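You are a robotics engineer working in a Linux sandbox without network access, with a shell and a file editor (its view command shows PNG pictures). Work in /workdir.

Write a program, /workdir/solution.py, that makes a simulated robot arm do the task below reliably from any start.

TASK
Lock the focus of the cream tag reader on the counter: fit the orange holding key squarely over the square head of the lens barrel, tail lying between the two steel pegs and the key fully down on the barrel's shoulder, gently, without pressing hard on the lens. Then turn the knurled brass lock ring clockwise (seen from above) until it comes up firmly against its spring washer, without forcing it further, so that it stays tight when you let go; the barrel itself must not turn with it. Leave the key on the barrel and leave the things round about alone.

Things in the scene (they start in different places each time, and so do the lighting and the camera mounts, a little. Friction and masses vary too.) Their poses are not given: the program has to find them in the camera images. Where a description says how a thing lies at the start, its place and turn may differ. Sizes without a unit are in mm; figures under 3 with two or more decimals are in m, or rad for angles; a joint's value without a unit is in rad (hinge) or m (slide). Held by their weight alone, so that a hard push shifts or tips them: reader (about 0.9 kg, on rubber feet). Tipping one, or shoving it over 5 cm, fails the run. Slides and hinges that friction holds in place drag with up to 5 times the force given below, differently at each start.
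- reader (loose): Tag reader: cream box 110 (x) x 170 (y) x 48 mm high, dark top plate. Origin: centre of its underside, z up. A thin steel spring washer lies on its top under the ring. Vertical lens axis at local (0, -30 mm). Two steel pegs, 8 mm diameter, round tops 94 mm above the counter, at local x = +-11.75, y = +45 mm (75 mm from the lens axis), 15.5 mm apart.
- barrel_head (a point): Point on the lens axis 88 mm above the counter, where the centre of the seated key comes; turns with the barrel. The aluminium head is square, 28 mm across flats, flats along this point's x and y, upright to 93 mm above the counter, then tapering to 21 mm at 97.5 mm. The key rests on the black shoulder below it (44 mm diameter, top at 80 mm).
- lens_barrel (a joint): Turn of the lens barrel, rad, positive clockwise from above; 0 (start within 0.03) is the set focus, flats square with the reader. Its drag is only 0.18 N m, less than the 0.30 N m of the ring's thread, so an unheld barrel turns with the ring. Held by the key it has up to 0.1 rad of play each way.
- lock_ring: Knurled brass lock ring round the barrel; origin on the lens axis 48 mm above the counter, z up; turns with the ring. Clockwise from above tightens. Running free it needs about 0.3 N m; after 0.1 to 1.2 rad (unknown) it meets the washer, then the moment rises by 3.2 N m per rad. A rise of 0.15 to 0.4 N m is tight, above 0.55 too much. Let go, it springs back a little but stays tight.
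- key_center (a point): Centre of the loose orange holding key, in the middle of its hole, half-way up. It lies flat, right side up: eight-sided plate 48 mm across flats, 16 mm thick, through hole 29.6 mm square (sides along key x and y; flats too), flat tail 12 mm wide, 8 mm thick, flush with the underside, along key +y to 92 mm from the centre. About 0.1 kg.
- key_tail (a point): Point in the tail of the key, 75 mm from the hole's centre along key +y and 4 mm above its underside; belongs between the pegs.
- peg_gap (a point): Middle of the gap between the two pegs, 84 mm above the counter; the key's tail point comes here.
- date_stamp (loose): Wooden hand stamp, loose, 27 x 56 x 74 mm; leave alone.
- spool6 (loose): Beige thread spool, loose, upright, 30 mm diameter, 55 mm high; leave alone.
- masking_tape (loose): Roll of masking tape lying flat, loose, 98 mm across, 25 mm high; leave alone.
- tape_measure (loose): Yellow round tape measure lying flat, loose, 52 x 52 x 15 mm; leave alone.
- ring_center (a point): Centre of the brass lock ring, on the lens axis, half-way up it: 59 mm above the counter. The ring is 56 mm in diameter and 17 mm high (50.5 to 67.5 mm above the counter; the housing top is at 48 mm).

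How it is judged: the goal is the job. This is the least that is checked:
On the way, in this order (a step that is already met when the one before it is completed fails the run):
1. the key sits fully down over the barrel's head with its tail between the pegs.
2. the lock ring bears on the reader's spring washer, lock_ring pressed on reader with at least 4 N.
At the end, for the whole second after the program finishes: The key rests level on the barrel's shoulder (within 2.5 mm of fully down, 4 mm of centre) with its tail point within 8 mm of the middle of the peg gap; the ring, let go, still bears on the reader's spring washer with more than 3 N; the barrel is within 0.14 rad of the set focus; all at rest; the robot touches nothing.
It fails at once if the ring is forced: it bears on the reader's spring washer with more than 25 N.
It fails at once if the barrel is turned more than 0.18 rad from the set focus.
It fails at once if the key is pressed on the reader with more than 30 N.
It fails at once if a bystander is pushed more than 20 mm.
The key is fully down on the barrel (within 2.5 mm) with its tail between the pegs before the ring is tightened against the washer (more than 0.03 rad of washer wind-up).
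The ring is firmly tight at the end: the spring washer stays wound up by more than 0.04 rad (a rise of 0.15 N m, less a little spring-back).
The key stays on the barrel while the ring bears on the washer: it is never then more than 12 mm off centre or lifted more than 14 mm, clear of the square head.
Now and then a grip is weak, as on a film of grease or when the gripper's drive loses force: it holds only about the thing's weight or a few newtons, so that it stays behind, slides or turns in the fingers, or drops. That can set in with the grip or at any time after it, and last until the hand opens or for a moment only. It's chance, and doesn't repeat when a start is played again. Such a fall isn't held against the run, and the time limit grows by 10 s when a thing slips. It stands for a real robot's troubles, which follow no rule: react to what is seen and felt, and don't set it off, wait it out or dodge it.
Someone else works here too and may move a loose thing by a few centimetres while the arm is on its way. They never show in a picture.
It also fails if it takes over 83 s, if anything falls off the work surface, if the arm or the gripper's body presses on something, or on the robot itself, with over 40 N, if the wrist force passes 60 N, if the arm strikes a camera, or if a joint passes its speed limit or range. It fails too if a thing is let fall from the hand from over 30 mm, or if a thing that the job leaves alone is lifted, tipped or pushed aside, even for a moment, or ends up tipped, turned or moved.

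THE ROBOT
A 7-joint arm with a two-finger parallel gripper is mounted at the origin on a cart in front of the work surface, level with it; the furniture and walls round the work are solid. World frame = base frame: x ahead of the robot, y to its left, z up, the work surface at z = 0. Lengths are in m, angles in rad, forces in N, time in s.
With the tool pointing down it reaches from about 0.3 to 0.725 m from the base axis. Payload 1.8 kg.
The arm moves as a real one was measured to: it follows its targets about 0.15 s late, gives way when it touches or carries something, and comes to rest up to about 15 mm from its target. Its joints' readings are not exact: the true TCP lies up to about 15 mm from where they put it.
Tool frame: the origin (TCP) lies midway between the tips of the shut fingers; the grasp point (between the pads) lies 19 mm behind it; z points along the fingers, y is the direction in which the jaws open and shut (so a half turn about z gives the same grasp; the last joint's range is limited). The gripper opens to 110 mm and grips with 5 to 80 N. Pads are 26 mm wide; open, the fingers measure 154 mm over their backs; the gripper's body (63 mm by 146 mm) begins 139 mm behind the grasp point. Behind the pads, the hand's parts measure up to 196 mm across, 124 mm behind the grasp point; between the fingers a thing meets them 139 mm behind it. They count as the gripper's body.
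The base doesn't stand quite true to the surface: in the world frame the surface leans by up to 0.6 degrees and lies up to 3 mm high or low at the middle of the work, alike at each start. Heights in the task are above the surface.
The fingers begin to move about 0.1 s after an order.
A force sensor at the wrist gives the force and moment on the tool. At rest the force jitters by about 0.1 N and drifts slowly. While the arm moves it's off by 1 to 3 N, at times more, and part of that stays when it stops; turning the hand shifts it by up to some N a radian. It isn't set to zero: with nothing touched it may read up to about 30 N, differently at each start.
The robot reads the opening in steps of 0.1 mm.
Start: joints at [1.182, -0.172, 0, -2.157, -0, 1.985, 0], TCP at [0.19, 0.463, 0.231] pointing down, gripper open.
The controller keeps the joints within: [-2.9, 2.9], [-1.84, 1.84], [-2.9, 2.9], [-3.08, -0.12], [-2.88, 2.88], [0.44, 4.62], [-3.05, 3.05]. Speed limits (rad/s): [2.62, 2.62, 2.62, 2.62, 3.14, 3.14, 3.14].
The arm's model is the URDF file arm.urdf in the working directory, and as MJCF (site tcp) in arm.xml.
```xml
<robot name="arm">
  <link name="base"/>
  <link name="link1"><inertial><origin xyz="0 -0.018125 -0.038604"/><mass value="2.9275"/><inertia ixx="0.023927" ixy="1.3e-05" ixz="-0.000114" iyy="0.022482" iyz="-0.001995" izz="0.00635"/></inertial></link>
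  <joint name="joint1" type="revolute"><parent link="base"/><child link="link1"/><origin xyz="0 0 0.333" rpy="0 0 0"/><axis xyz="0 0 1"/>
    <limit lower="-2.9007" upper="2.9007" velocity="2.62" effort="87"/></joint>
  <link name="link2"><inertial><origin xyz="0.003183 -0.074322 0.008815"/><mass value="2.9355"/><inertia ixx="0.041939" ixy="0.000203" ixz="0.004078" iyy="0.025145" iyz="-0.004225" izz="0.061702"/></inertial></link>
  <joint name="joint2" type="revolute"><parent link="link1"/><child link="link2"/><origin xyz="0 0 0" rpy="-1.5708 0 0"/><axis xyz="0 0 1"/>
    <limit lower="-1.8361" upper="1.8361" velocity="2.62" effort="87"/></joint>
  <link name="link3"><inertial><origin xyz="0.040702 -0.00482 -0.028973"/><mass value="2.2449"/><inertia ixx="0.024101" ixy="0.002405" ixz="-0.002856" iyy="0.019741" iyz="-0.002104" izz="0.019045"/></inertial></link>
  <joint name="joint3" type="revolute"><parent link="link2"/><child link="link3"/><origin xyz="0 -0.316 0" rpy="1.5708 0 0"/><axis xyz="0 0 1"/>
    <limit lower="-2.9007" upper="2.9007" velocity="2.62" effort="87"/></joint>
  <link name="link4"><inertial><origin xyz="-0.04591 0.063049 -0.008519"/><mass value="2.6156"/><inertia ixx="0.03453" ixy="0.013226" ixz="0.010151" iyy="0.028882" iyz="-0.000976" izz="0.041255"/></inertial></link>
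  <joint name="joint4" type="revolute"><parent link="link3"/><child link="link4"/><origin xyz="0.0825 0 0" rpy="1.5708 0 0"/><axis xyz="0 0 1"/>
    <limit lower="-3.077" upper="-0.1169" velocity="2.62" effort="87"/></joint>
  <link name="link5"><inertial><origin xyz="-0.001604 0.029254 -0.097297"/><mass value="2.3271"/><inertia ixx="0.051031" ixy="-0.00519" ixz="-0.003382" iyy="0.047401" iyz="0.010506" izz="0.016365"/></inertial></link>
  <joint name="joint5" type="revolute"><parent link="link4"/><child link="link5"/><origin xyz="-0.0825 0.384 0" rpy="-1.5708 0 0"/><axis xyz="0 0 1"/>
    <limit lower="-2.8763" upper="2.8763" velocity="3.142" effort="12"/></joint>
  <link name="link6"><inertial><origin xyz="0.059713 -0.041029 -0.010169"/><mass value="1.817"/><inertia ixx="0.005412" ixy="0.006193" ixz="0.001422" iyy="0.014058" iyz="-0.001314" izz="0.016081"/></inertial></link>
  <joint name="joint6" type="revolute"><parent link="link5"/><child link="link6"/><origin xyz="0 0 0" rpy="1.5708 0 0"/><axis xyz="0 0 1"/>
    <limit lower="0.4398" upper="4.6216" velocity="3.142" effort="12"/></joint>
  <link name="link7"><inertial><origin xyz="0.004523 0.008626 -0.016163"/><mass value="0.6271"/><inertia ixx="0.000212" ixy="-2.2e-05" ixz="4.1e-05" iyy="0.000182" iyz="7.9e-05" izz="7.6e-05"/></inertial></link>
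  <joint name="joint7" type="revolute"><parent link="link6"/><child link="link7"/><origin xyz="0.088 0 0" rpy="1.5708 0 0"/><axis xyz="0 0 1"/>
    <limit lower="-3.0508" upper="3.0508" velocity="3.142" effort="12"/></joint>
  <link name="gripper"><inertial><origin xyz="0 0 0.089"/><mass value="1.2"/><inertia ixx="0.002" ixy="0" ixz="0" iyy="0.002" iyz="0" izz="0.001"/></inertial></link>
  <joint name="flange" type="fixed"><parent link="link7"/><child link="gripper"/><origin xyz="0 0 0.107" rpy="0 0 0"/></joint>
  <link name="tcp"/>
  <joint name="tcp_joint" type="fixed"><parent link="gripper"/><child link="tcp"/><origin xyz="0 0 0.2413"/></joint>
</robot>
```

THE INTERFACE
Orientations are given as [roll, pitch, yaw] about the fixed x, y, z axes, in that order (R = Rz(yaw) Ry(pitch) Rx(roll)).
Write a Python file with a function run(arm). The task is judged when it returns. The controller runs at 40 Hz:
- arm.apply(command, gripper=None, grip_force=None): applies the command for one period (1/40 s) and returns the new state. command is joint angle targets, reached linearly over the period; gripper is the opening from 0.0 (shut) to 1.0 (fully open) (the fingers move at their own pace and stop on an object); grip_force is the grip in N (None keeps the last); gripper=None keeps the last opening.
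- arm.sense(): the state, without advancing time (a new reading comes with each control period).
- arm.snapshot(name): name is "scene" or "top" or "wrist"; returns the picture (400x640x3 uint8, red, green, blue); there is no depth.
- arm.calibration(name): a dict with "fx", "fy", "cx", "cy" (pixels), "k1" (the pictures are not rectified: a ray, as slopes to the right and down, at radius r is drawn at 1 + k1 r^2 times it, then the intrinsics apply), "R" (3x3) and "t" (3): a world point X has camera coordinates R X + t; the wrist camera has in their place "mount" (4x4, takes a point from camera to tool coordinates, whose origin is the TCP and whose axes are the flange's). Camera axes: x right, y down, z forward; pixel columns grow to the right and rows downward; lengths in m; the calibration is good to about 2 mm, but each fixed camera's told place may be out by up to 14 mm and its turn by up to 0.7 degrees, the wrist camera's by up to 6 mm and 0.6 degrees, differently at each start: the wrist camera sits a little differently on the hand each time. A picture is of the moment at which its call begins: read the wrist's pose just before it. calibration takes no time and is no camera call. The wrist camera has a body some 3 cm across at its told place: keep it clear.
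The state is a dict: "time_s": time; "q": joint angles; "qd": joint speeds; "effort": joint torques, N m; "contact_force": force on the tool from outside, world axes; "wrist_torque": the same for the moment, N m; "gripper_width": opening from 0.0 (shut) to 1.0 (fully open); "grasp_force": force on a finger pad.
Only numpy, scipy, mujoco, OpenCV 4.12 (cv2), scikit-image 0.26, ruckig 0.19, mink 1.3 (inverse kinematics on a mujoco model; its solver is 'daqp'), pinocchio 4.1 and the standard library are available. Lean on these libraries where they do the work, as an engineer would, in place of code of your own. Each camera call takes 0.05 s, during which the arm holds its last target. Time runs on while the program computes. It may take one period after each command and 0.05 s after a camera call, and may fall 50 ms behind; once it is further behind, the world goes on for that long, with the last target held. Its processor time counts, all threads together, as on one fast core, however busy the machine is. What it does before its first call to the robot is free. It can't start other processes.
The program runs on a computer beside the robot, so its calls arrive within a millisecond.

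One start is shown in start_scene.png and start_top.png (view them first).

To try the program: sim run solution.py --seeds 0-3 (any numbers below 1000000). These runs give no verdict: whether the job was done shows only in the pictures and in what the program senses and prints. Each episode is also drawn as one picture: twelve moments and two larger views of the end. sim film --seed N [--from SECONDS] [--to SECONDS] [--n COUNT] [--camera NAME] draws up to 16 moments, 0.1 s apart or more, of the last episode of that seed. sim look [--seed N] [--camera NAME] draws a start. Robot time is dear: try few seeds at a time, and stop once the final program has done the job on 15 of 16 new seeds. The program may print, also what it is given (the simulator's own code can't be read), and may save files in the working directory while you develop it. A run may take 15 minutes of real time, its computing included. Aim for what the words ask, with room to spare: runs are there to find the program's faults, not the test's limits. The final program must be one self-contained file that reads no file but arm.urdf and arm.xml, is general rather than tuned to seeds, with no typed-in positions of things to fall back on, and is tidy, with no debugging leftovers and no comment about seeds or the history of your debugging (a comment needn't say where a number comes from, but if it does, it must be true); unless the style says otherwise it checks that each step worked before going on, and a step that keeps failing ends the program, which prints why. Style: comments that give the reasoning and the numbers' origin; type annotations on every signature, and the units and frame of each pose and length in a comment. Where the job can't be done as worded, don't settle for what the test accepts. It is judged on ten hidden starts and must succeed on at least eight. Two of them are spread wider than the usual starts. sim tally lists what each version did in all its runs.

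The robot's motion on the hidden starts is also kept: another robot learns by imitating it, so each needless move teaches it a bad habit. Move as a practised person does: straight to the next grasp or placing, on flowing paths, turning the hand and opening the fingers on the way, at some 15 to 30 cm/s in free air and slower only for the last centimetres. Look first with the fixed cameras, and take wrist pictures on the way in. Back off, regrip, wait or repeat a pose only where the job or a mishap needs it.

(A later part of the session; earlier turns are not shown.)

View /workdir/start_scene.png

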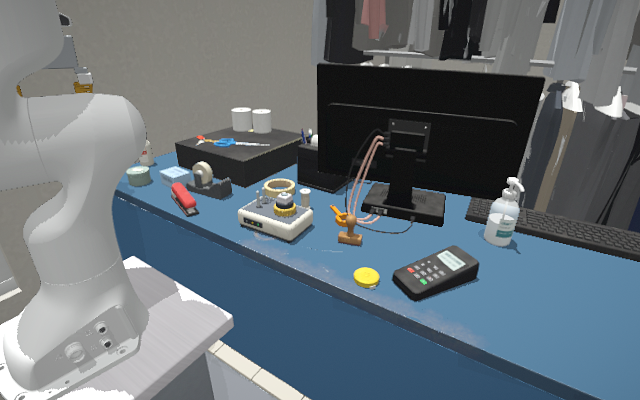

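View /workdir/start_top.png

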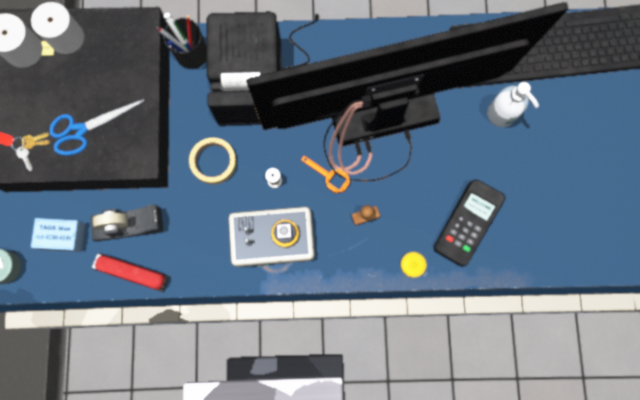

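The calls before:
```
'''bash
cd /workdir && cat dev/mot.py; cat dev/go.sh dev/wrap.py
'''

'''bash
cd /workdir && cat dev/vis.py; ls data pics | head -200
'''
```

```text


# ------------------------------------------------------------------------------------ motion

PERIOD = 1 / 40
# The arm behaves as a spring and damper in each joint plus one at the flange (3 forces, 3 moments),
# with dry friction. These figures were fitted to its joint torques during free moves.
JOINT_STIFFNESS = np.array([40.0, 30, 50, 25, 35, 25, 10])          # N m/rad
JOINT_DAMPING = np.array([5.6, 6.6, 5, 6, 3.5, 2.1, 1.2])           # N m s/rad
HAND_STIFFNESS = np.array([750.0, 750, 750, 15, 15, 15])            # N/m, N m/rad
HAND_DAMPING = np.array([34.0, 34, 34, 2, 2, 2])                    # N s/m, N m s/rad
FRICTION = np.array([1.0, 0.8, 0.75, 0.25, 0.9, 0.78, 0.37])        # N m, without load
LOAD_FRICTION, SAG = 0.027, 0.03   # shares of a joint's gravity load: as friction, left unsupported
JOINT_RANGE = np.array([[-2.9, -1.84, -2.9, -3.08, -2.88, 0.44, -3.05],
                        [2.9, 1.84, 2.9, -0.12, 2.88, 4.62, 3.05]])
TRAVEL_SPEED, TURN_SPEED, LEAN_SPEED = 0.27, 1.8, 0.3               # m/s, rad/s, rad/s
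LAG = 3   # periods by which the arm, driven as below, follows its plan

# A stance is the TCP's world x, y, z (m), the heading of the tool's x axis, and its lean (rad):
# a tilt about the jaw axis that takes the hand's body, and the camera, back along tool -x.
X, Y, Z, YAW, LEAN = range(5)


def tool_pose(stance: ArrayLike) -> Array:
    """The tool's world pose in a stance."""
    turn = Rotation.from_euler("xyz", (np.pi, -stance[LEAN], stance[YAW]))
    return pose(stance[:3], turn.as_rotvec())


class Hand:
    """Drives the tool along smooth paths whose goal may change at any period."""

    def __init__(self, arm: Any) -> None:
        self.arm = arm
        self.model = mujoco.MjModel.from_xml_path("arm.xml")
        self.data = mujoco.MjData(self.model)
        self.state = arm.sense()
        start = self.state["q"]
        self.ik = mink.Configuration(self.model, start)
        self.reach = mink.FrameTask("tcp", "site", position_cost=1.0, orientation_cost=0.3)
        # Keeping joint 3 where it starts settles the elbow; a pure turn then moves joint 7 alone.
        self.elbow = mink.PostureTask(self.model, cost=np.array([0, 0, 0.01, 0, 0, 0, 0]))
        self.elbow.set_target(start)
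        self.limits = [mink.ConfigurationLimit(self.model, min_distance_from_limits=0.08)]
        self.planner = Ruckig(5, PERIOD)
        self.order, self.output = InputParameter(5), OutputParameter(5)
        tool = self.tool()
        self.order.current_position = [*tool[:3, 3], heading(tool), 0.0]
        self.order.max_acceleration = [0.7, 0.7, 0.8, 4.5, 2.0]
        self.order.max_jerk = [7.0, 7.0, 8.0, 45.0, 20.0]
        self.order.synchronization = Synchronization.No
        self.arrived = False
        self.arch: tuple[Array, float, float] | None = None   # the arguments of steer()
        self.aim(self.stance)
        self.plan = deque([start] * (LAG + 2), maxlen=LAG + 2)   # planned joints, newest last
        self.trim = np.zeros(7)        # integral term, N m
        self.yielding = False          # True: no feedback, so that a held thing can guide the hand
        self.lift = 0.0                # N, upward force that the hand is to exert
        self.opening, self.grip = FULL_OPENING, 40.0   # m, N: the jaws' orders
        self.force = self.usual_force = self.state["contact_force"][2]   # N, fast and slow means
        self.idle_moments: list[Array] = []   # attitude and moment reading, while nothing is turned
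        self.stepped_at, self.computed_until = self.now, time.process_time()

    @property
    def now(self) -> float:
        """The time of the latest reading."""
        return self.state["time_s"]

    @property
    def stance(self) -> Array:
        """Where the plan has got to."""
        return np.array(self.order.current_position)

    @property
    def gap(self) -> float:
        """The measured opening of the jaws (m)."""
        return self.state["gripper_width"] * FULL_OPENING

    @property
    def bump(self) -> float:
        """Recent upward force on the tool (N), free of the sensor's offset and slow drift."""
        return self.force - self.usual_force

    def tool(self) -> Array:
        """The tool's measured world pose."""
        self.data.qpos[:] = self.state["q"]
        mujoco.mj_kinematics(self.model, self.data)
        matrix = np.eye(4)
        matrix[:3, :3], matrix[:3, 3] = self.data.site_xmat[0].reshape(3, 3), self.data.site_xpos[0]
        return matrix

    def aim(self, goal: ArrayLike, climb: float = 0.22) -> None:
        """Head for a nearby stance, at most `climb` m/s vertically."""
        self.order.target_position = list(goal)
        self.order.max_velocity = [TRAVEL_SPEED, TRAVEL_SPEED, climb, TURN_SPEED, LEAN_SPEED]
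        self.run_axes({})
        self.arrived, self.arch = False, None

    def run_axes(self, speeds: dict[int, float]) -> None:
        """Move these entries of the stance at set speeds (m/s or rad/s), the rest to the goal."""
        self.order.target_velocity = [speeds.get(axis, 0.0) for axis in range(5)]
        self.order.per_dof_control_interface = [
            ControlInterface.Velocity if axis in speeds else ControlInterface.Position
            for axis in range(5)]

    def steer(self, goal: Array, clear: float, floor: float = -np.inf) -> float:
        """Head for a stance by way of an arch, and return how far beside it the plan is (m).

        The TCP rises towards world height `clear` before it travels, and sinks down a steep
        funnel over the goal, but not below world height `floor`.
        """
        self.arrived, self.arch = False, (goal, clear, floor)
        return self.beside(goal)

    def beside(self, goal: Array) -> float:
        """How far the fingers are from being over their places in a stance (m)."""
        rest = goal - self.stance
        return float(norm(rest[:2]) + 0.05 * abs(rest[YAW]))

    def follow_arch(self, goal: Array, clear: float, floor: float) -> None:
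        """Set this period's speeds along the arch, so that a refined goal only bends the path."""
        here, beside, target = self.stance, self.beside(goal), goal.copy()
        glide = HEAD_TOP + 0.02 + 0.3 * beside   # from afar, a shallow slope above the barrel
        target[Z] = max(floor, goal[Z], min(clear, glide, goal[Z] + 6 * (beside - 0.002)))
        if beside > 0.010 and here[Z] < min(target[Z] - 0.045, HEAD_TOP):
            target[[X, Y, YAW, LEAN]] = here[[X, Y, YAW, LEAN]]   # up first
        rest = target - here
        far, turn = norm(rest[:2]), abs(rest[YAW])
        # Time to go at full speed, or when braking at about half the planner's limits.
        seconds = max(far / TRAVEL_SPEED, turn / TURN_SPEED, np.sqrt(far / 0.7), np.sqrt(turn / 4))
        speeds = {axis: rest[axis] / seconds for axis in (X, Y, YAW)} if seconds > 0.22 else {}
        if rest[Z] < -0.012:   # sink at a speed that fades to 4 cm/s for the last 12 mm
            speeds[Z] = max(-0.2, 3.2 * rest[Z])
        self.aim(target, climb=0.042 if -0.012 <= rest[Z] <= 0 else 0.22)
        self.run_axes(speeds)
        self.arch = (goal, clear, floor)

    def brake(self) -> None:
        """Come smoothly to rest."""
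        self.aim(self.stance)
        self.run_axes(dict.fromkeys(range(5), 0.0))
        self.finish()
        self.aim(self.stance)

    def halt(self) -> None:
        """Stop the plan dead where the arm now is. For slow moves that have met something."""
        self.plan.extend([self.state["q"]] * len(self.plan))
        self.ik.update(self.state["q"])
        tool, stance = self.tool(), self.stance
        stance[:3] = tool[:3, 3]
        stance[YAW] += wrap(heading(tool) - stance[YAW])
        self.order.current_position = list(stance)
        self.order.current_velocity = self.order.current_acceleration = [0.0] * 5
        self.aim(stance)

    def step(self, lead: float = 0.0) -> None:
        """Advance by one period; the command runs `lead` periods ahead of the plan."""
        self.state = self.arm.sense()
        missed = round((self.now - self.stepped_at) / PERIOD)   # during a camera call
        for _ in range(1 + min(missed, 2)):
            if self.arch is not None:
                self.follow_arch(*self.arch)
            finished = self.planner.update(self.order, self.output) == Result.Finished
            self.arrived = finished and not any(self.order.target_velocity)
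            self.output.pass_to_input(self.order)
            self.reach.set_target(mink.SE3.from_matrix(tool_pose(self.stance)))
            speeds = mink.solve_ik(self.ik, [self.reach, self.elbow], PERIOD, "daqp",
                                   damping=1e-8, limits=self.limits)
            self.ik.integrate_inplace(speeds, PERIOD)
            self.plan.append(self.ik.q)
        command = self.command() + lead * (self.plan[-1] - self.plan[-2])
        self.state = self.arm.apply(np.clip(command, *JOINT_RANGE),
                                    gripper=self.opening / FULL_OPENING, grip_force=self.grip)
        self.force += 0.5 * (self.state["contact_force"][2] - self.force)
        self.usual_force += 0.02 * (self.force - self.usual_force)
        if not self.yielding:
            self.idle_moments.append(np.r_[self.attitude(), self.state["wrist_torque"][2]])
        self.stepped_at, self.computed_until = self.now, time.process_time()

    def attitude(self) -> Array:
        """A one and the nine entries of the tool's measured rotation matrix."""
        return np.r_[1.0, self.tool()[:3, :3].ravel()]

    def moment_gauge(self) -> Callable[[], float]:
        """A function that reads the moment about the vertical (N m), zeroed in the present pose.

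        The sensor's zero shifts by up to 1 N m per rad that the hand turns, but linearly in the
        tool's rotation matrix, so the moves made so far are enough to predict it.
        """
        table = np.array(self.idle_moments)
        attitudes, moments = table[:, :-1], table[:, -1]
        shift = np.linalg.solve(attitudes.T @ attitudes + 0.01 * np.eye(10), attitudes.T @ moments)
        zero = np.mean(moments[-5:] - attitudes[-5:] @ shift)
        return lambda: float(self.state["wrist_torque"][2] - self.attitude() @ shift - zero)

    def command(self) -> Array:
        """Joint targets offset so that the arm's springs supply the torque the plan needs.

        Friction alone would leave each joint 15 to 30 mrad short, far too much for this fit.
        """
        speed = (self.plan[-1] - self.plan[-2]) / PERIOD
        acceleration = (self.plan[-1] - 2 * self.plan[-2] + self.plan[-3]) / PERIOD ** 2
        error = np.zeros(7) if self.yielding else self.plan[-2 - LAG] - self.state["q"]
        self.data.qpos[:] = self.plan[-1]
        mujoco.mj_forward(self.model, self.data)
        jacobian, inertial = np.zeros((6, 7)), np.zeros(7)
        at_tcp, flange = np.zeros((3, 7)), self.model.body("gripper").id
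        mujoco.mj_jacBody(self.model, self.data, jacobian[:3], jacobian[3:], flange)
        mujoco.mj_jacSite(self.model, self.data, at_tcp, None, 0)
        mujoco.mj_mulM(self.model, self.data, inertial, acceleration)
        stiffness = np.diag(JOINT_STIFFNESS) + jacobian.T * HAND_STIFFNESS @ jacobian
        damping = np.diag(JOINT_DAMPING) + jacobian.T * HAND_DAMPING @ jacobian
        gravity = self.data.qfrc_bias
        friction = FRICTION + LOAD_FRICTION * np.abs(gravity)
        # Gains were tuned on a model of the arm. The trim is capped so that contact stays gentle.
        self.trim = np.clip(self.trim + 9 * PERIOD * JOINT_STIFFNESS * error,
                            -0.6 * friction, 0.6 * friction)
        torque = (inertial + damping @ speed + SAG * gravity + self.lift * at_tcp[2]
                  + 0.92 * friction * np.clip(speed / 0.006 + error / 0.002, -1, 1)
                  + 1.2 * JOINT_STIFFNESS * error + self.trim)
        return self.plan[-1] - 0.5 * PERIOD * speed + np.linalg.solve(stiffness, torque)

    def keep_moving(self) -> None:
        """Take a step if computing has used up most of a period."""
        if time.process_time() - self.computed_until > 0.6 * PERIOD:
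            self.step()

    def wait(self, seconds: float) -> None:
        """Carry on with the present goal for a while."""
        for _ in range(round(seconds / PERIOD)):
            self.step()

    def finish(self) -> None:
        """Carry on until the plan has reached its goal."""
        while not self.arrived:
            self.step()

    def press(self, force: float) -> None:
        """Bring the hand's downward force smoothly to `force` (N)."""
        for lift in np.linspace(self.lift, -force, 9)[1:]:
            self.lift = lift
            self.step()

    def work_jaws(self, opening: float, grip: float) -> None:
        """Move the jaws to `opening` (m), or onto what is between them, and let them settle."""
        self.opening, self.grip = opening, grip
        gaps = deque(maxlen=4)
        for count in range(60):
            self.step()
            gaps.append(self.gap)
            if count >= 8 and np.ptp(gaps) < 0.0003:   # they start about 4 periods late
                return
cd /workdir; cat dev/vis.py dev/mot.py dev/task.py dev/wrap.py $2 > dev/try.py; sim run dev/try.py --seeds $1 | grep -v drawn | tee data/last.txt; F=$(grep -o 'data/r_[0-9]*.pkl' data/last.txt)
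for f in $F; do echo $f; python dev/show.py $f | grep -E 'held0|touch|seated|stop|lost'; done; python dev/show.py $(echo $F|cut -d' ' -f1) > data/first.txt; cp pics/p.png pics/a.png; python dev/ring.py $F


import pickle as _p, os as _os, traceback as _tb
np.set_printoptions(precision=1,suppress=True,linewidth=200)
_L=dict(log=[],pics=[],dbg=[])
def DBG(n,hand,T):
    t='%5.2f %-10s tcp %s %s'%(hand.now,n,hand.tool()[:3,3]*1e3,'' if T is None else np.r_[T[:3,3]*1e3,Rotation.from_matrix(T[:3,:3]).as_euler('xyz',degrees=True)])
    _L['dbg'].append(t)
class _A:
    def __init__(s,a): s.a=a
    def sense(s): return s.a.sense()
    def calibration(s,n): c=s.a.calibration(n);_L[n]=c;return c
    def snapshot(s,n):
        st=s.a.sense();im=s.a.snapshot(n);_L['pics'].append((n,st,im));return im
    def apply(s,c,gripper=None,grip_force=None):
        assert s.a.sense()['time_s']<45
        st=s.a.apply(c,gripper=gripper,grip_force=grip_force);_L['log'].append((st,np.array(c),_H[0].plan[-1-LAG].copy(),gripper));return st
_H=[];_hi=Hand.__init__
def _init(s,a): _H.append(s);_hi(s,a)
Hand.__init__=_init
_run=run
def run(arm):
    try: _run(_A(arm))
    except Exception: print(_tb.format_exc())
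    finally:
        name='data/r_%08d.pkl'%int(abs(_L['top']['t'][0])*1e8);print(name);_p.dump(_L,open(name,'wb'))
```

```text
"""Fit the holding key on the tag reader's lens barrel, then tighten the lock ring.

Units are m, rad, N, N m and s throughout. A pose is a 4x4 matrix that takes points from the
thing's own frame to the frame named beside it. "World" is the base frame as the joint readings
give it. That is up to 15 mm from the truth, but hand and things are measured in it through the
same wrist camera, so the error cancels as the hand comes near.

The key's and the reader's frames here have x along the tail (from the lens towards the pegs) and
z up. The key's origin is the middle of its hole's underside; the reader's is on the lens axis at
counter height.
"""
from __future__ import annotations

import time
from collections import deque
from dataclasses import dataclass
from typing import Any, Callable

import cv2
import mink
import mujoco
import numpy as np
from numpy.linalg import inv, norm
from numpy.typing import ArrayLike
from ruckig import (ControlInterface, InputParameter, OutputParameter, Result, Ruckig,
                    Synchronization)
from scipy import fft
from scipy.spatial.transform import Rotation

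Array = np.ndarray

# Sizes from the task (m).
KEY_HALF, HOLE_HALF, KEY_THICK = 0.024, 0.0148, 0.016
TAIL_HALF, TAIL_END, TAIL_THICK = 0.006, 0.092, 0.008
BODY_HALF, BODY_AHEAD, BODY_TOP = (0.085, 0.055), 0.030, 0.048   # box centre ahead of the lens
RING_RADIUS, RING_TOP = 0.028, 0.0675
SHOULDER, HEAD_TOP = 0.080, 0.0975
FULL_OPENING = 0.110
# Sizes measured in wrist pictures (m).
PLATE_HALF = (0.075, 0.045)        # the reader's dark top plate
LENS_RIM = (0.0076, 0.0090)        # inner and outer radius of the black rim round the glass
TAIL_DOT = 0.084                   # along the key's tail, the grey dot on its upper side
FINGER_HALF = 0.0126               # half the width of a fingertip
FINGER_TIP, FINGER_TAPER = 0.0043, 0.49   # a finger's thickness at the tip, and its growth per m


class Failure(Exception):
    """The job cannot go on; the text says why."""


class Mishap(Exception):
    """A step went wrong in a way that another try may mend; the text says how."""


# ---------------------------------------------------------------------------------- geometry

def pose(position: ArrayLike, rotvec: ArrayLike = (0.0, 0.0, 0.0)) -> Array:
    """The pose with this origin (m) and rotation vector (rad)."""
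    matrix = np.eye(4)
    matrix[:3, :3] = cv2.Rodrigues(np.array(rotvec, float))[0]
    matrix[:3, 3] = position
    return matrix


def carry(frame: Array, points: Array) -> Array:
    """Points (..., 3) of a frame, expressed in that frame's parent."""
    return points @ frame[:3, :3].T + frame[:3, 3]


def heading(frame: Array) -> float:
    """Direction of a frame's x axis about its parent's z axis."""
    return float(np.arctan2(frame[1, 0], frame[0, 0]))


def level(frame: Array) -> Array:
    """A world pose with its tilt taken out, unless that is too large to be a measuring error."""
    return frame if frame[2, 2] < np.cos(0.06) else pose(frame[:3, 3], (0, 0, heading(frame)))


def wrap(angle: float) -> float:
    """The same angle within +-pi."""
    return (angle + np.pi) % (2 * np.pi) - np.pi


def apart(a: Array, b: Array) -> tuple[float, float]:
    """Distance (m) and angle (rad) between two poses given in the same frame."""
    step = inv(a) @ b
    return float(norm(step[:3, 3])), float(Rotation.from_matrix(step[:3, :3]).magnitude())


# ------------------------------------------------------------------------------------ vision

WARM, LIGHT = 0, 1   # the two maps of a Picture


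class Picture:
    """One camera picture, reduced to two maps whose contrasts survive the hand's hard shadow.

    WARM is red against blue: about 0.5 on key, ring and fingers, 0 on grey, -0.3 on the counter.
    LIGHT is log brightness, in which an edge is as strong in the shade as in the light.
    """

    def __init__(self, rgb: Array, lens: dict[str, Any], camera: Array) -> None:
        """`camera` is the camera's pose in the frame that all poses found will be given in."""
        self.lens, self.camera, self.view = lens, camera, inv(camera)
        red, blue = (rgb[..., i].astype(np.float32) + 8 for i in (0, 2))   # + 8 calms dark pixels
        self.maps = [(red - blue) / (red + blue), 0.5 * np.log(red)]
        # Pixels not to be trusted, per map. Anything warm covers the reader's grey features.
        covered = cv2.dilate((self.maps[WARM] > 0.25).astype(np.uint8), np.ones((3, 3), np.uint8))
        self.hidden = [np.zeros_like(covered), covered]

    def project(self, points: Array) -> Array:
        """Pixels (..., 2) at which points (..., 3) are drawn."""
        seen = carry(self.view, points)
        slope = seen[..., :2] / np.maximum(seen[..., 2:], 0.01)
        slope = slope * (1 + self.lens["k1"] * (slope ** 2).sum(-1, keepdims=True))
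        return slope * (self.lens["fx"], self.lens["fy"]) + (self.lens["cx"], self.lens["cy"])

    def sample(self, channel: int, pixels: Array) -> Array:
        """A map's values at a grid of pixels (rows, columns, 2); NaN where it can't be seen."""
        pixels = pixels.astype(np.float32)
        values = cv2.remap(self.maps[channel], pixels, None, cv2.INTER_LINEAR)
        hidden = cv2.remap(self.hidden[channel], pixels, None, cv2.INTER_NEAREST, borderValue=1)
        return np.where(hidden, np.nan, values)

    def hide_fingers(self, tool: Array, opening: float) -> None:
        """Mask the fingers, which are as warm as the key. `opening` is the jaw gap (m)."""
        for side in (-1, 1):
            corners = np.array([(x, side * (opening / 2 + out), -back)
                                for x in (-FINGER_HALF, FINGER_HALF) for back in (0, 0.06, 0.13)
                                for out in (0, FINGER_TIP + FINGER_TAPER * back)])
            hull = cv2.convexHull(self.project(carry(tool, corners)).round().astype(np.int32))
            cv2.fillConvexPoly(self.hidden[WARM], hull, 1)
            cv2.polylines(self.hidden[WARM], [hull], True, 1, 3)


# An outline is a table with one row per edge point: position (3, m), direction (3) and part
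# number, in the thing's own frame. Seen from the camera, the map is higher on an edge's left.

def edge(start: ArrayLike, end: ArrayLike, count: int, part: int) -> Array:
    """Outline rows spread along a straight edge, short of its corners."""
    start, span = np.array(start, float), np.subtract(end, start)
    along = np.linspace(0.12, 0.88, count)[:, None]
    return np.c_[start + along * span, np.tile(span / norm(span), (count, 1)), np.full(count, part)]


def key_outline(eye: Array, over_barrel: bool) -> Array:
    """The key's silhouette from `eye` (key frame, m). Part 0 is the hub, part 1 the tail.

    Over the barrel the hub's walls that face the eye are left out: the head hides their feet
    inside the hole, and outside it they run into the ring's colour.
    """
    turn = np.pi / 8 + np.pi / 4 * np.arange(8)
    rim = KEY_HALF / np.cos(np.pi / 8) * np.c_[np.cos(turn), np.sin(turn)]
    hole = HOLE_HALF * np.array([(1, 1), (1, -1), (-1, -1), (-1, 1), (1, 1)])
    tail = np.array([(0.030, -TAIL_HALF), (TAIL_END, -TAIL_HALF),
                     (TAIL_END, TAIL_HALF), (0.030, TAIL_HALF)])
    rows = []
    for corners, height, count, part in ((rim, KEY_THICK, 6, 0), (hole, KEY_THICK, 9, 0),
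                                         (tail, TAIL_THICK, 12, 1)):
        for start, end in zip(corners, corners[1:]):
            facing = (eye[:2] - start) @ (end[1] - start[1], start[0] - end[0]) > 0
            if not (facing and over_barrel and part == 0):
                # A wall that faces the eye ends at its foot, any other at its (rounded) top.
                z = 0.001 if facing else height - 0.001
                rows.append(edge((*start, z), (*end, z), count, part))
    return np.vstack(rows)


def reader_outline() -> Array:
    """The top plate's border and the lens rim. Being 50 mm apart in height they fix the tilt."""
    corners = np.array([(1, 1), (1, -1), (-1, -1), (-1, 1), (1, 1)]) * PLATE_HALF + (BODY_AHEAD, 0)
    rows = [edge((*corners[i], BODY_TOP), (*corners[i + 1], BODY_TOP), 24, 0) for i in range(4)]
    turn = np.linspace(0, 2 * np.pi, 16, endpoint=False)
    cos, sin, ones = np.cos(turn), np.sin(turn), np.ones(16)
    for radius, way in zip(LENS_RIM, (1, -1)):
        rows.append(np.c_[radius * cos, radius * sin, HEAD_TOP * ones,
                          -way * sin, way * cos, 0 * ones, ones])
    return np.vstack(rows)


def finger_outline(opening: float) -> Array:
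    """Back, tip and pad edge of each finger as the wrist camera sees them (tool frame)."""
    rows = []
    for part, side in enumerate((-1, 1)):
        x, pad = FINGER_HALF, side * (opening / 2 - 0.00025)   # each pad looks 0.25 mm further in
        back = pad + side * FINGER_TIP
        for ends in (((x, back + side * FINGER_TAPER * 0.04, -0.04), (x, back, 0)),
                     ((x, pad, 0), (-x, pad, 0)), ((-x, pad, 0), (-x, pad, -0.06))):
            rows.append(edge(*ends[::side], 14, part))
    return np.vstack(rows)


def find_edges(picture: Picture, channel: int, frame: Array, outline: Array,
               reach: int) -> tuple[Array, Array, Array, Array]:
    """Search up to `reach` pixels across each point of an outline placed at `frame`.

    Returns the pixels found, the unit normals, and which points had an edge and were in view.
    """
    pixels = picture.project(carry(frame, outline[:, :3]))
    along = picture.project(carry(frame, outline[:, :3] + 1e-4 * outline[:, 3:6])) - pixels
    normals = along[:, ::-1] * (-1, 1) / norm(along, axis=1, keepdims=True)
    offsets = np.arange(-reach - 2, reach + 3)
    profile = picture.sample(channel, pixels[:, None] + offsets[:, None] * normals[:, None])
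    in_view = np.isfinite(profile[:, reach:reach + 5]).all(axis=1)
    fall = np.nan_to_num(profile[:, :-2] - profile[:, 2:])
    nearness = 1 - 0.4 * np.abs(offsets[2:-2]) / reach
    best = np.argmax(fall[:, 1:-1] * nearness, axis=1) + 1
    before, peak, after = (fall[np.arange(len(best)), best + i] for i in (-1, 0, 1))
    fraction = np.clip(0.5 * (after - before) / np.maximum(2 * peak - before - after, 1e-6), -1, 1)
    found = pixels + (offsets[best + 1] + fraction)[:, None] * normals
    return found, normals, in_view & (peak > 0.05), in_view   # 0.05 is well above pixel noise


def fit_outline(picture: Picture, channel: int, outline: Array, guess: Array,
                spread: tuple[float, float, float]) -> Array | None:
    """The pose near `guess` that lays an outline on the picture's edges, or None if none does.

    `spread` is how far the guess may be out in position (m), tilt and heading (rad); it settles
    what one picture shows only weakly, chiefly the tilt.
    """
    scale = np.array([spread[0]] * 3 + [spread[1]] * 2 + [spread[2]])

    nudges = np.array([pose(row[:3], row[3:]) for row in np.diag(scale * 1e-3)])
    frame, change = guess, np.zeros(6)   # the change is in units of the spread
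    for reach, tolerance in ((8, 2.0), (4, 1.0), (2, 0.6), (2, 0.5)):   # pixels
        found, normals, usable, in_view = find_edges(picture, channel, frame, outline, reach)
        if usable.sum() < 25:
            return None
        pixels = picture.project(np.array([carry(frame @ n, outline[:, :3])
                                           for n in (np.eye(4), *nudges)]))
        misses = ((pixels - found) * normals).sum(-1)
        slopes = (misses[1:] - misses[0]).T * 1e3
        wanted = slopes @ change - misses[0]
        weights = usable / (1 + (misses[0] / reach) ** 2)
        for _ in range(5):   # least squares with Cauchy weights, so stray edges count for little
            change = np.linalg.solve(slopes.T * weights @ slopes + 0.5 * np.eye(6),
                                     slopes.T * weights @ wanted)
            left = slopes @ change - wanted
            weights = usable / (1 + (left / tolerance) ** 2)
        frame = guess @ pose(*np.split(change * scale, 2))
    agrees = usable & (np.abs(left) < 1.0)
    # Every part must bear the pose out, lest half a thing pass for the whole.
    for part in (outline[:, 6] == number for number in (0, 1)):
        if (agrees & part).sum() < 0.55 * (in_view & part).sum() - 3:
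            return None
    return frame


@dataclass(frozen=True)
class Pattern:
    """A coarse likeness of a thing lying level, for finding it without a good guess."""
    layers: tuple[tuple[int, float], ...]                     # map and height (m) of each layer
    regions: Callable[[Array, Array], list[tuple[Array, Array]]]   # (x, y) -> high, low per layer
    radius: float                                             # m, encloses all regions
    least: float                                              # contrast that counts as found


def key_regions(x: Array, y: Array) -> list[tuple[Array, Array]]:
    """The warm hub and the warm tail, each against its surroundings (key frame, m)."""
    radius, square = np.hypot(x, y), np.maximum(abs(x), abs(y))
    beside = (x > 0.034) & (x < TAIL_END)
    hub = (radius < KEY_HALF) & (square > HOLE_HALF)
    round_hub = (square < 0.011) | ((radius > 0.029) & (radius < 0.035) & (x < 0.02))
    return [(hub, round_hub),
            (beside & (abs(y) < TAIL_HALF), beside & (abs(y) > 0.009) & (abs(y) < 0.016))]


def reader_regions(x: Array, y: Array) -> list[tuple[Array, Array]]:
    """The cream border, and the warm ring that tells its ends apart (reader frame, m)."""
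    outside = np.maximum(abs(x - BODY_AHEAD) - BODY_HALF[0], abs(y) - BODY_HALF[1])
    radius = np.hypot(x, y)
    return [(abs(outside + 0.0045) < 0.0045, abs(abs(outside + 0.0045) - 0.009) < 0.003),
            (abs(radius - 0.025) < 0.003, (abs(radius - 0.036) < 0.004) | (radius < 0.014))]


KEY = Pattern(((WARM, KEY_THICK / 2), (WARM, TAIL_THICK / 2)), key_regions, 0.096, 0.25)
READER = Pattern(((LIGHT, BODY_TOP), (WARM, RING_TOP - 0.004)), reader_regions, 0.141, 0.10)
# For wrist pictures, where the held key would pass for the ring and the heading is roughly known.
READER_BORDER = Pattern(READER.layers[:1], reader_regions, READER.radius, 0.08)


def search(picture: Picture, pattern: Pattern, around: Array, extent: tuple[float, float],
           swing: float, meanwhile: Callable[[], None]) -> Array | None:
    """Best level world pose within +-`extent` (world x, y; m) and +-`swing` (rad) of `around`.

    `meanwhile` is called between headings, so that the arm can keep moving.
    """
    # m, rad: near enough for fit_outline to take over; a wide search is only for setting off.
    cell, turn_step = (0.003, 0.08) if max(extent) < 0.3 else (0.004, 0.1)

    def grid(half_x: float, half_y: float) -> list[Array]:
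        return np.meshgrid(*(cell * np.arange(-round(h / cell), round(h / cell) + 1)
                             for h in (half_x, half_y)), indexing="ij")

    x, y = grid(extent[0] + pattern.radius, extent[1] + pattern.radius)
    shape, spectra = [fft.next_fast_len(n, real=True) for n in x.shape], []
    for channel, height in pattern.layers:
        points = around[:3, 3] + np.dstack([x, y, np.full_like(x, height)])
        plan = picture.sample(channel, picture.project(points))
        if np.isnan(plan).all():
            return None
        spectra.append(fft.rfft2(np.nan_to_num(plan, nan=np.nanmedian(plan)), shape))
    u, v = grid(pattern.radius, pattern.radius)
    rows, columns = np.subtract(x.shape, u.shape) + 1
    best_score, best = pattern.least, None
    for yaw in heading(around) + np.arange(-swing, swing + 1e-6, turn_step):
        meanwhile()
        cos, sin = np.cos(yaw), np.sin(yaw)
        regions = pattern.regions(cos * u + sin * v, cos * v - sin * u)
        score = np.inf
        for spectrum, (high, low) in zip(spectra, regions):   # the weakest layer decides
            kernel = fft.rfft2((high / high.sum() - low / low.sum()).astype(np.float32), shape)
            score = np.minimum(score, fft.irfft2(spectrum * kernel.conj(), shape)[:rows, :columns])
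        if score.max() > best_score:
            best_score = score.max()
            shift = np.unravel_index(score.argmax(), score.shape) - (np.array(score.shape) - 1) / 2
            best = pose(around[:3, 3] + (*(cell * shift), 0), (0, 0, yaw))
    return best


def calibrate_mount(rgb: Array, lens: dict[str, Any], opening: float) -> Array | None:
    """The wrist camera's pose in the tool frame, corrected by where it sees the fingers.

    The told mount puts the fingertips up to 8 mm out, more than the jaws clear the key by.
    """
    picture, outline = Picture(rgb, lens, lens["mount"]), finger_outline(opening)
    steps = np.arange(-0.009, 0.0091, 0.003)
    guesses = [pose((x, y, 0)) for x in steps for y in steps]
    guess = max(guesses, key=lambda frame: find_edges(picture, WARM, frame, outline, 3)[2].sum())
    tool = fit_outline(picture, WARM, outline, guess, (0.005, 0.005, 0.005))
    return None if tool is None else inv(tool) @ lens["mount"]
data:
fault.txt
first.txt
last.txt
looktop_10.png
looktop_100.png
looktop_101.png
looktop_102.png
looktop_103.png
looktop_104.png
looktop_105.png
looktop_106.png
looktop_107.png
looktop_108.png
looktop_109.png
looktop_11.png
looktop_110.png
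looktop_111.png
looktop_112.png
looktop_113.png
looktop_114.png
looktop_115.png
looktop_116.png
looktop_117.png
looktop_118.png
looktop_119.png
looktop_12.png
looktop_120.png
looktop_121.png
looktop_122.png
looktop_123.png
looktop_124.png
looktop_125.png
looktop_126.png
looktop_127.png
looktop_128.png
looktop_129.png
looktop_13.png
looktop_130.png
looktop_131.png
looktop_132.png
looktop_133.png
looktop_134.png
looktop_135.png
looktop_136.png
looktop_137.png
looktop_138.png
looktop_139.png
looktop_140.png
looktop_141.png
looktop_142.png
looktop_143.png
looktop_144.png
looktop_145.png
looktop_146.png
looktop_147.png
looktop_148.png
looktop_149.png
looktop_150.png
looktop_151.png
looktop_152.png
looktop_153.png
looktop_154.png
looktop_155.png
looktop_156.png
looktop_157.png
looktop_158.png
looktop_159.png
looktop_160.png
looktop_161.png
looktop_162.png
looktop_163.png
looktop_164.png
looktop_165.png
looktop_166.png
looktop_167.png
looktop_168.png
looktop_169.png
looktop_170.png
looktop_171.png
looktop_172.png
looktop_173.png
looktop_174.png
looktop_175.png
looktop_176.png
looktop_177.png
looktop_178.png
looktop_179.png
looktop_2.png
looktop_3.png
looktop_4.png
looktop_5.png
looktop_6.png
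looktop_7.png
looktop_8.png
looktop_9.png
lookw_200.png
lookw_201.png
lookw_202.png
lookw_203.png
lookw_204.png
lookw_205.png
lookw_206.png
lookw_207.png
lookw_208.png
lookw_209.png
lookw_210.png
lookw_211.png
lookw_212.png
lookw_213.png
lookw_214.png
lookw_215.png
lookw_216.png
lookw_217.png
lookw_218.png
lookw_219.png
lookw_220.png
lookw_221.png
lookw_222.png
lookw_223.png
lookw_224.png
lookw_225.png
lookw_226.png
lookw_227.png
lookw_228.png
lookw_229.png
lookw_230.png
lookw_231.png
lookw_232.png
lookw_233.png
lookw_234.png
lookw_235.png
lookw_236.png
lookw_237.png
lookw_238.png
lookw_239.png
lookw_240.png
lookw_241.png
lookw_242.png
lookw_243.png
lookw_244.png
lookw_245.png
lookw_246.png
lookw_247.png
lookw_248.png
lookw_249.png
lookw_250.png
lookw_251.png
lookw_252.png
lookw_253.png
lookw_254.png
lookw_255.png
lookw_256.png
lookw_257.png
lookw_258.png
lookw_259.png
p0.pkl
p1.pkl
r_09318914.pkl
r_10408665.pkl
r_10927580.pkl
r_11006801.pkl
r_11289331.pkl
r_11641342.pkl
r_11935617.pkl
r_12127924.pkl
r_12436300.pkl
r_13193867.pkl
r_13215843.pkl
r_13734089.pkl
r_13999924.pkl
r_14133278.pkl
r_14339071.pkl
r_14425259.pkl
r_14843826.pkl
r_15395512.pkl
r_15673262.pkl
r_15745733.pkl
r_41148331.pkl
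rep.npy
s5_a.pkl

pics:
a.png
b.png
b_scene.png
b_top.png
f20.png
f21.png
f22.png
f23.png
f24.png
f25.png
f7.png
film_13_1.png
film_13_5.png
film_13_6.png
film_13_7.png
film_17_1.png
film_17_5.png
```

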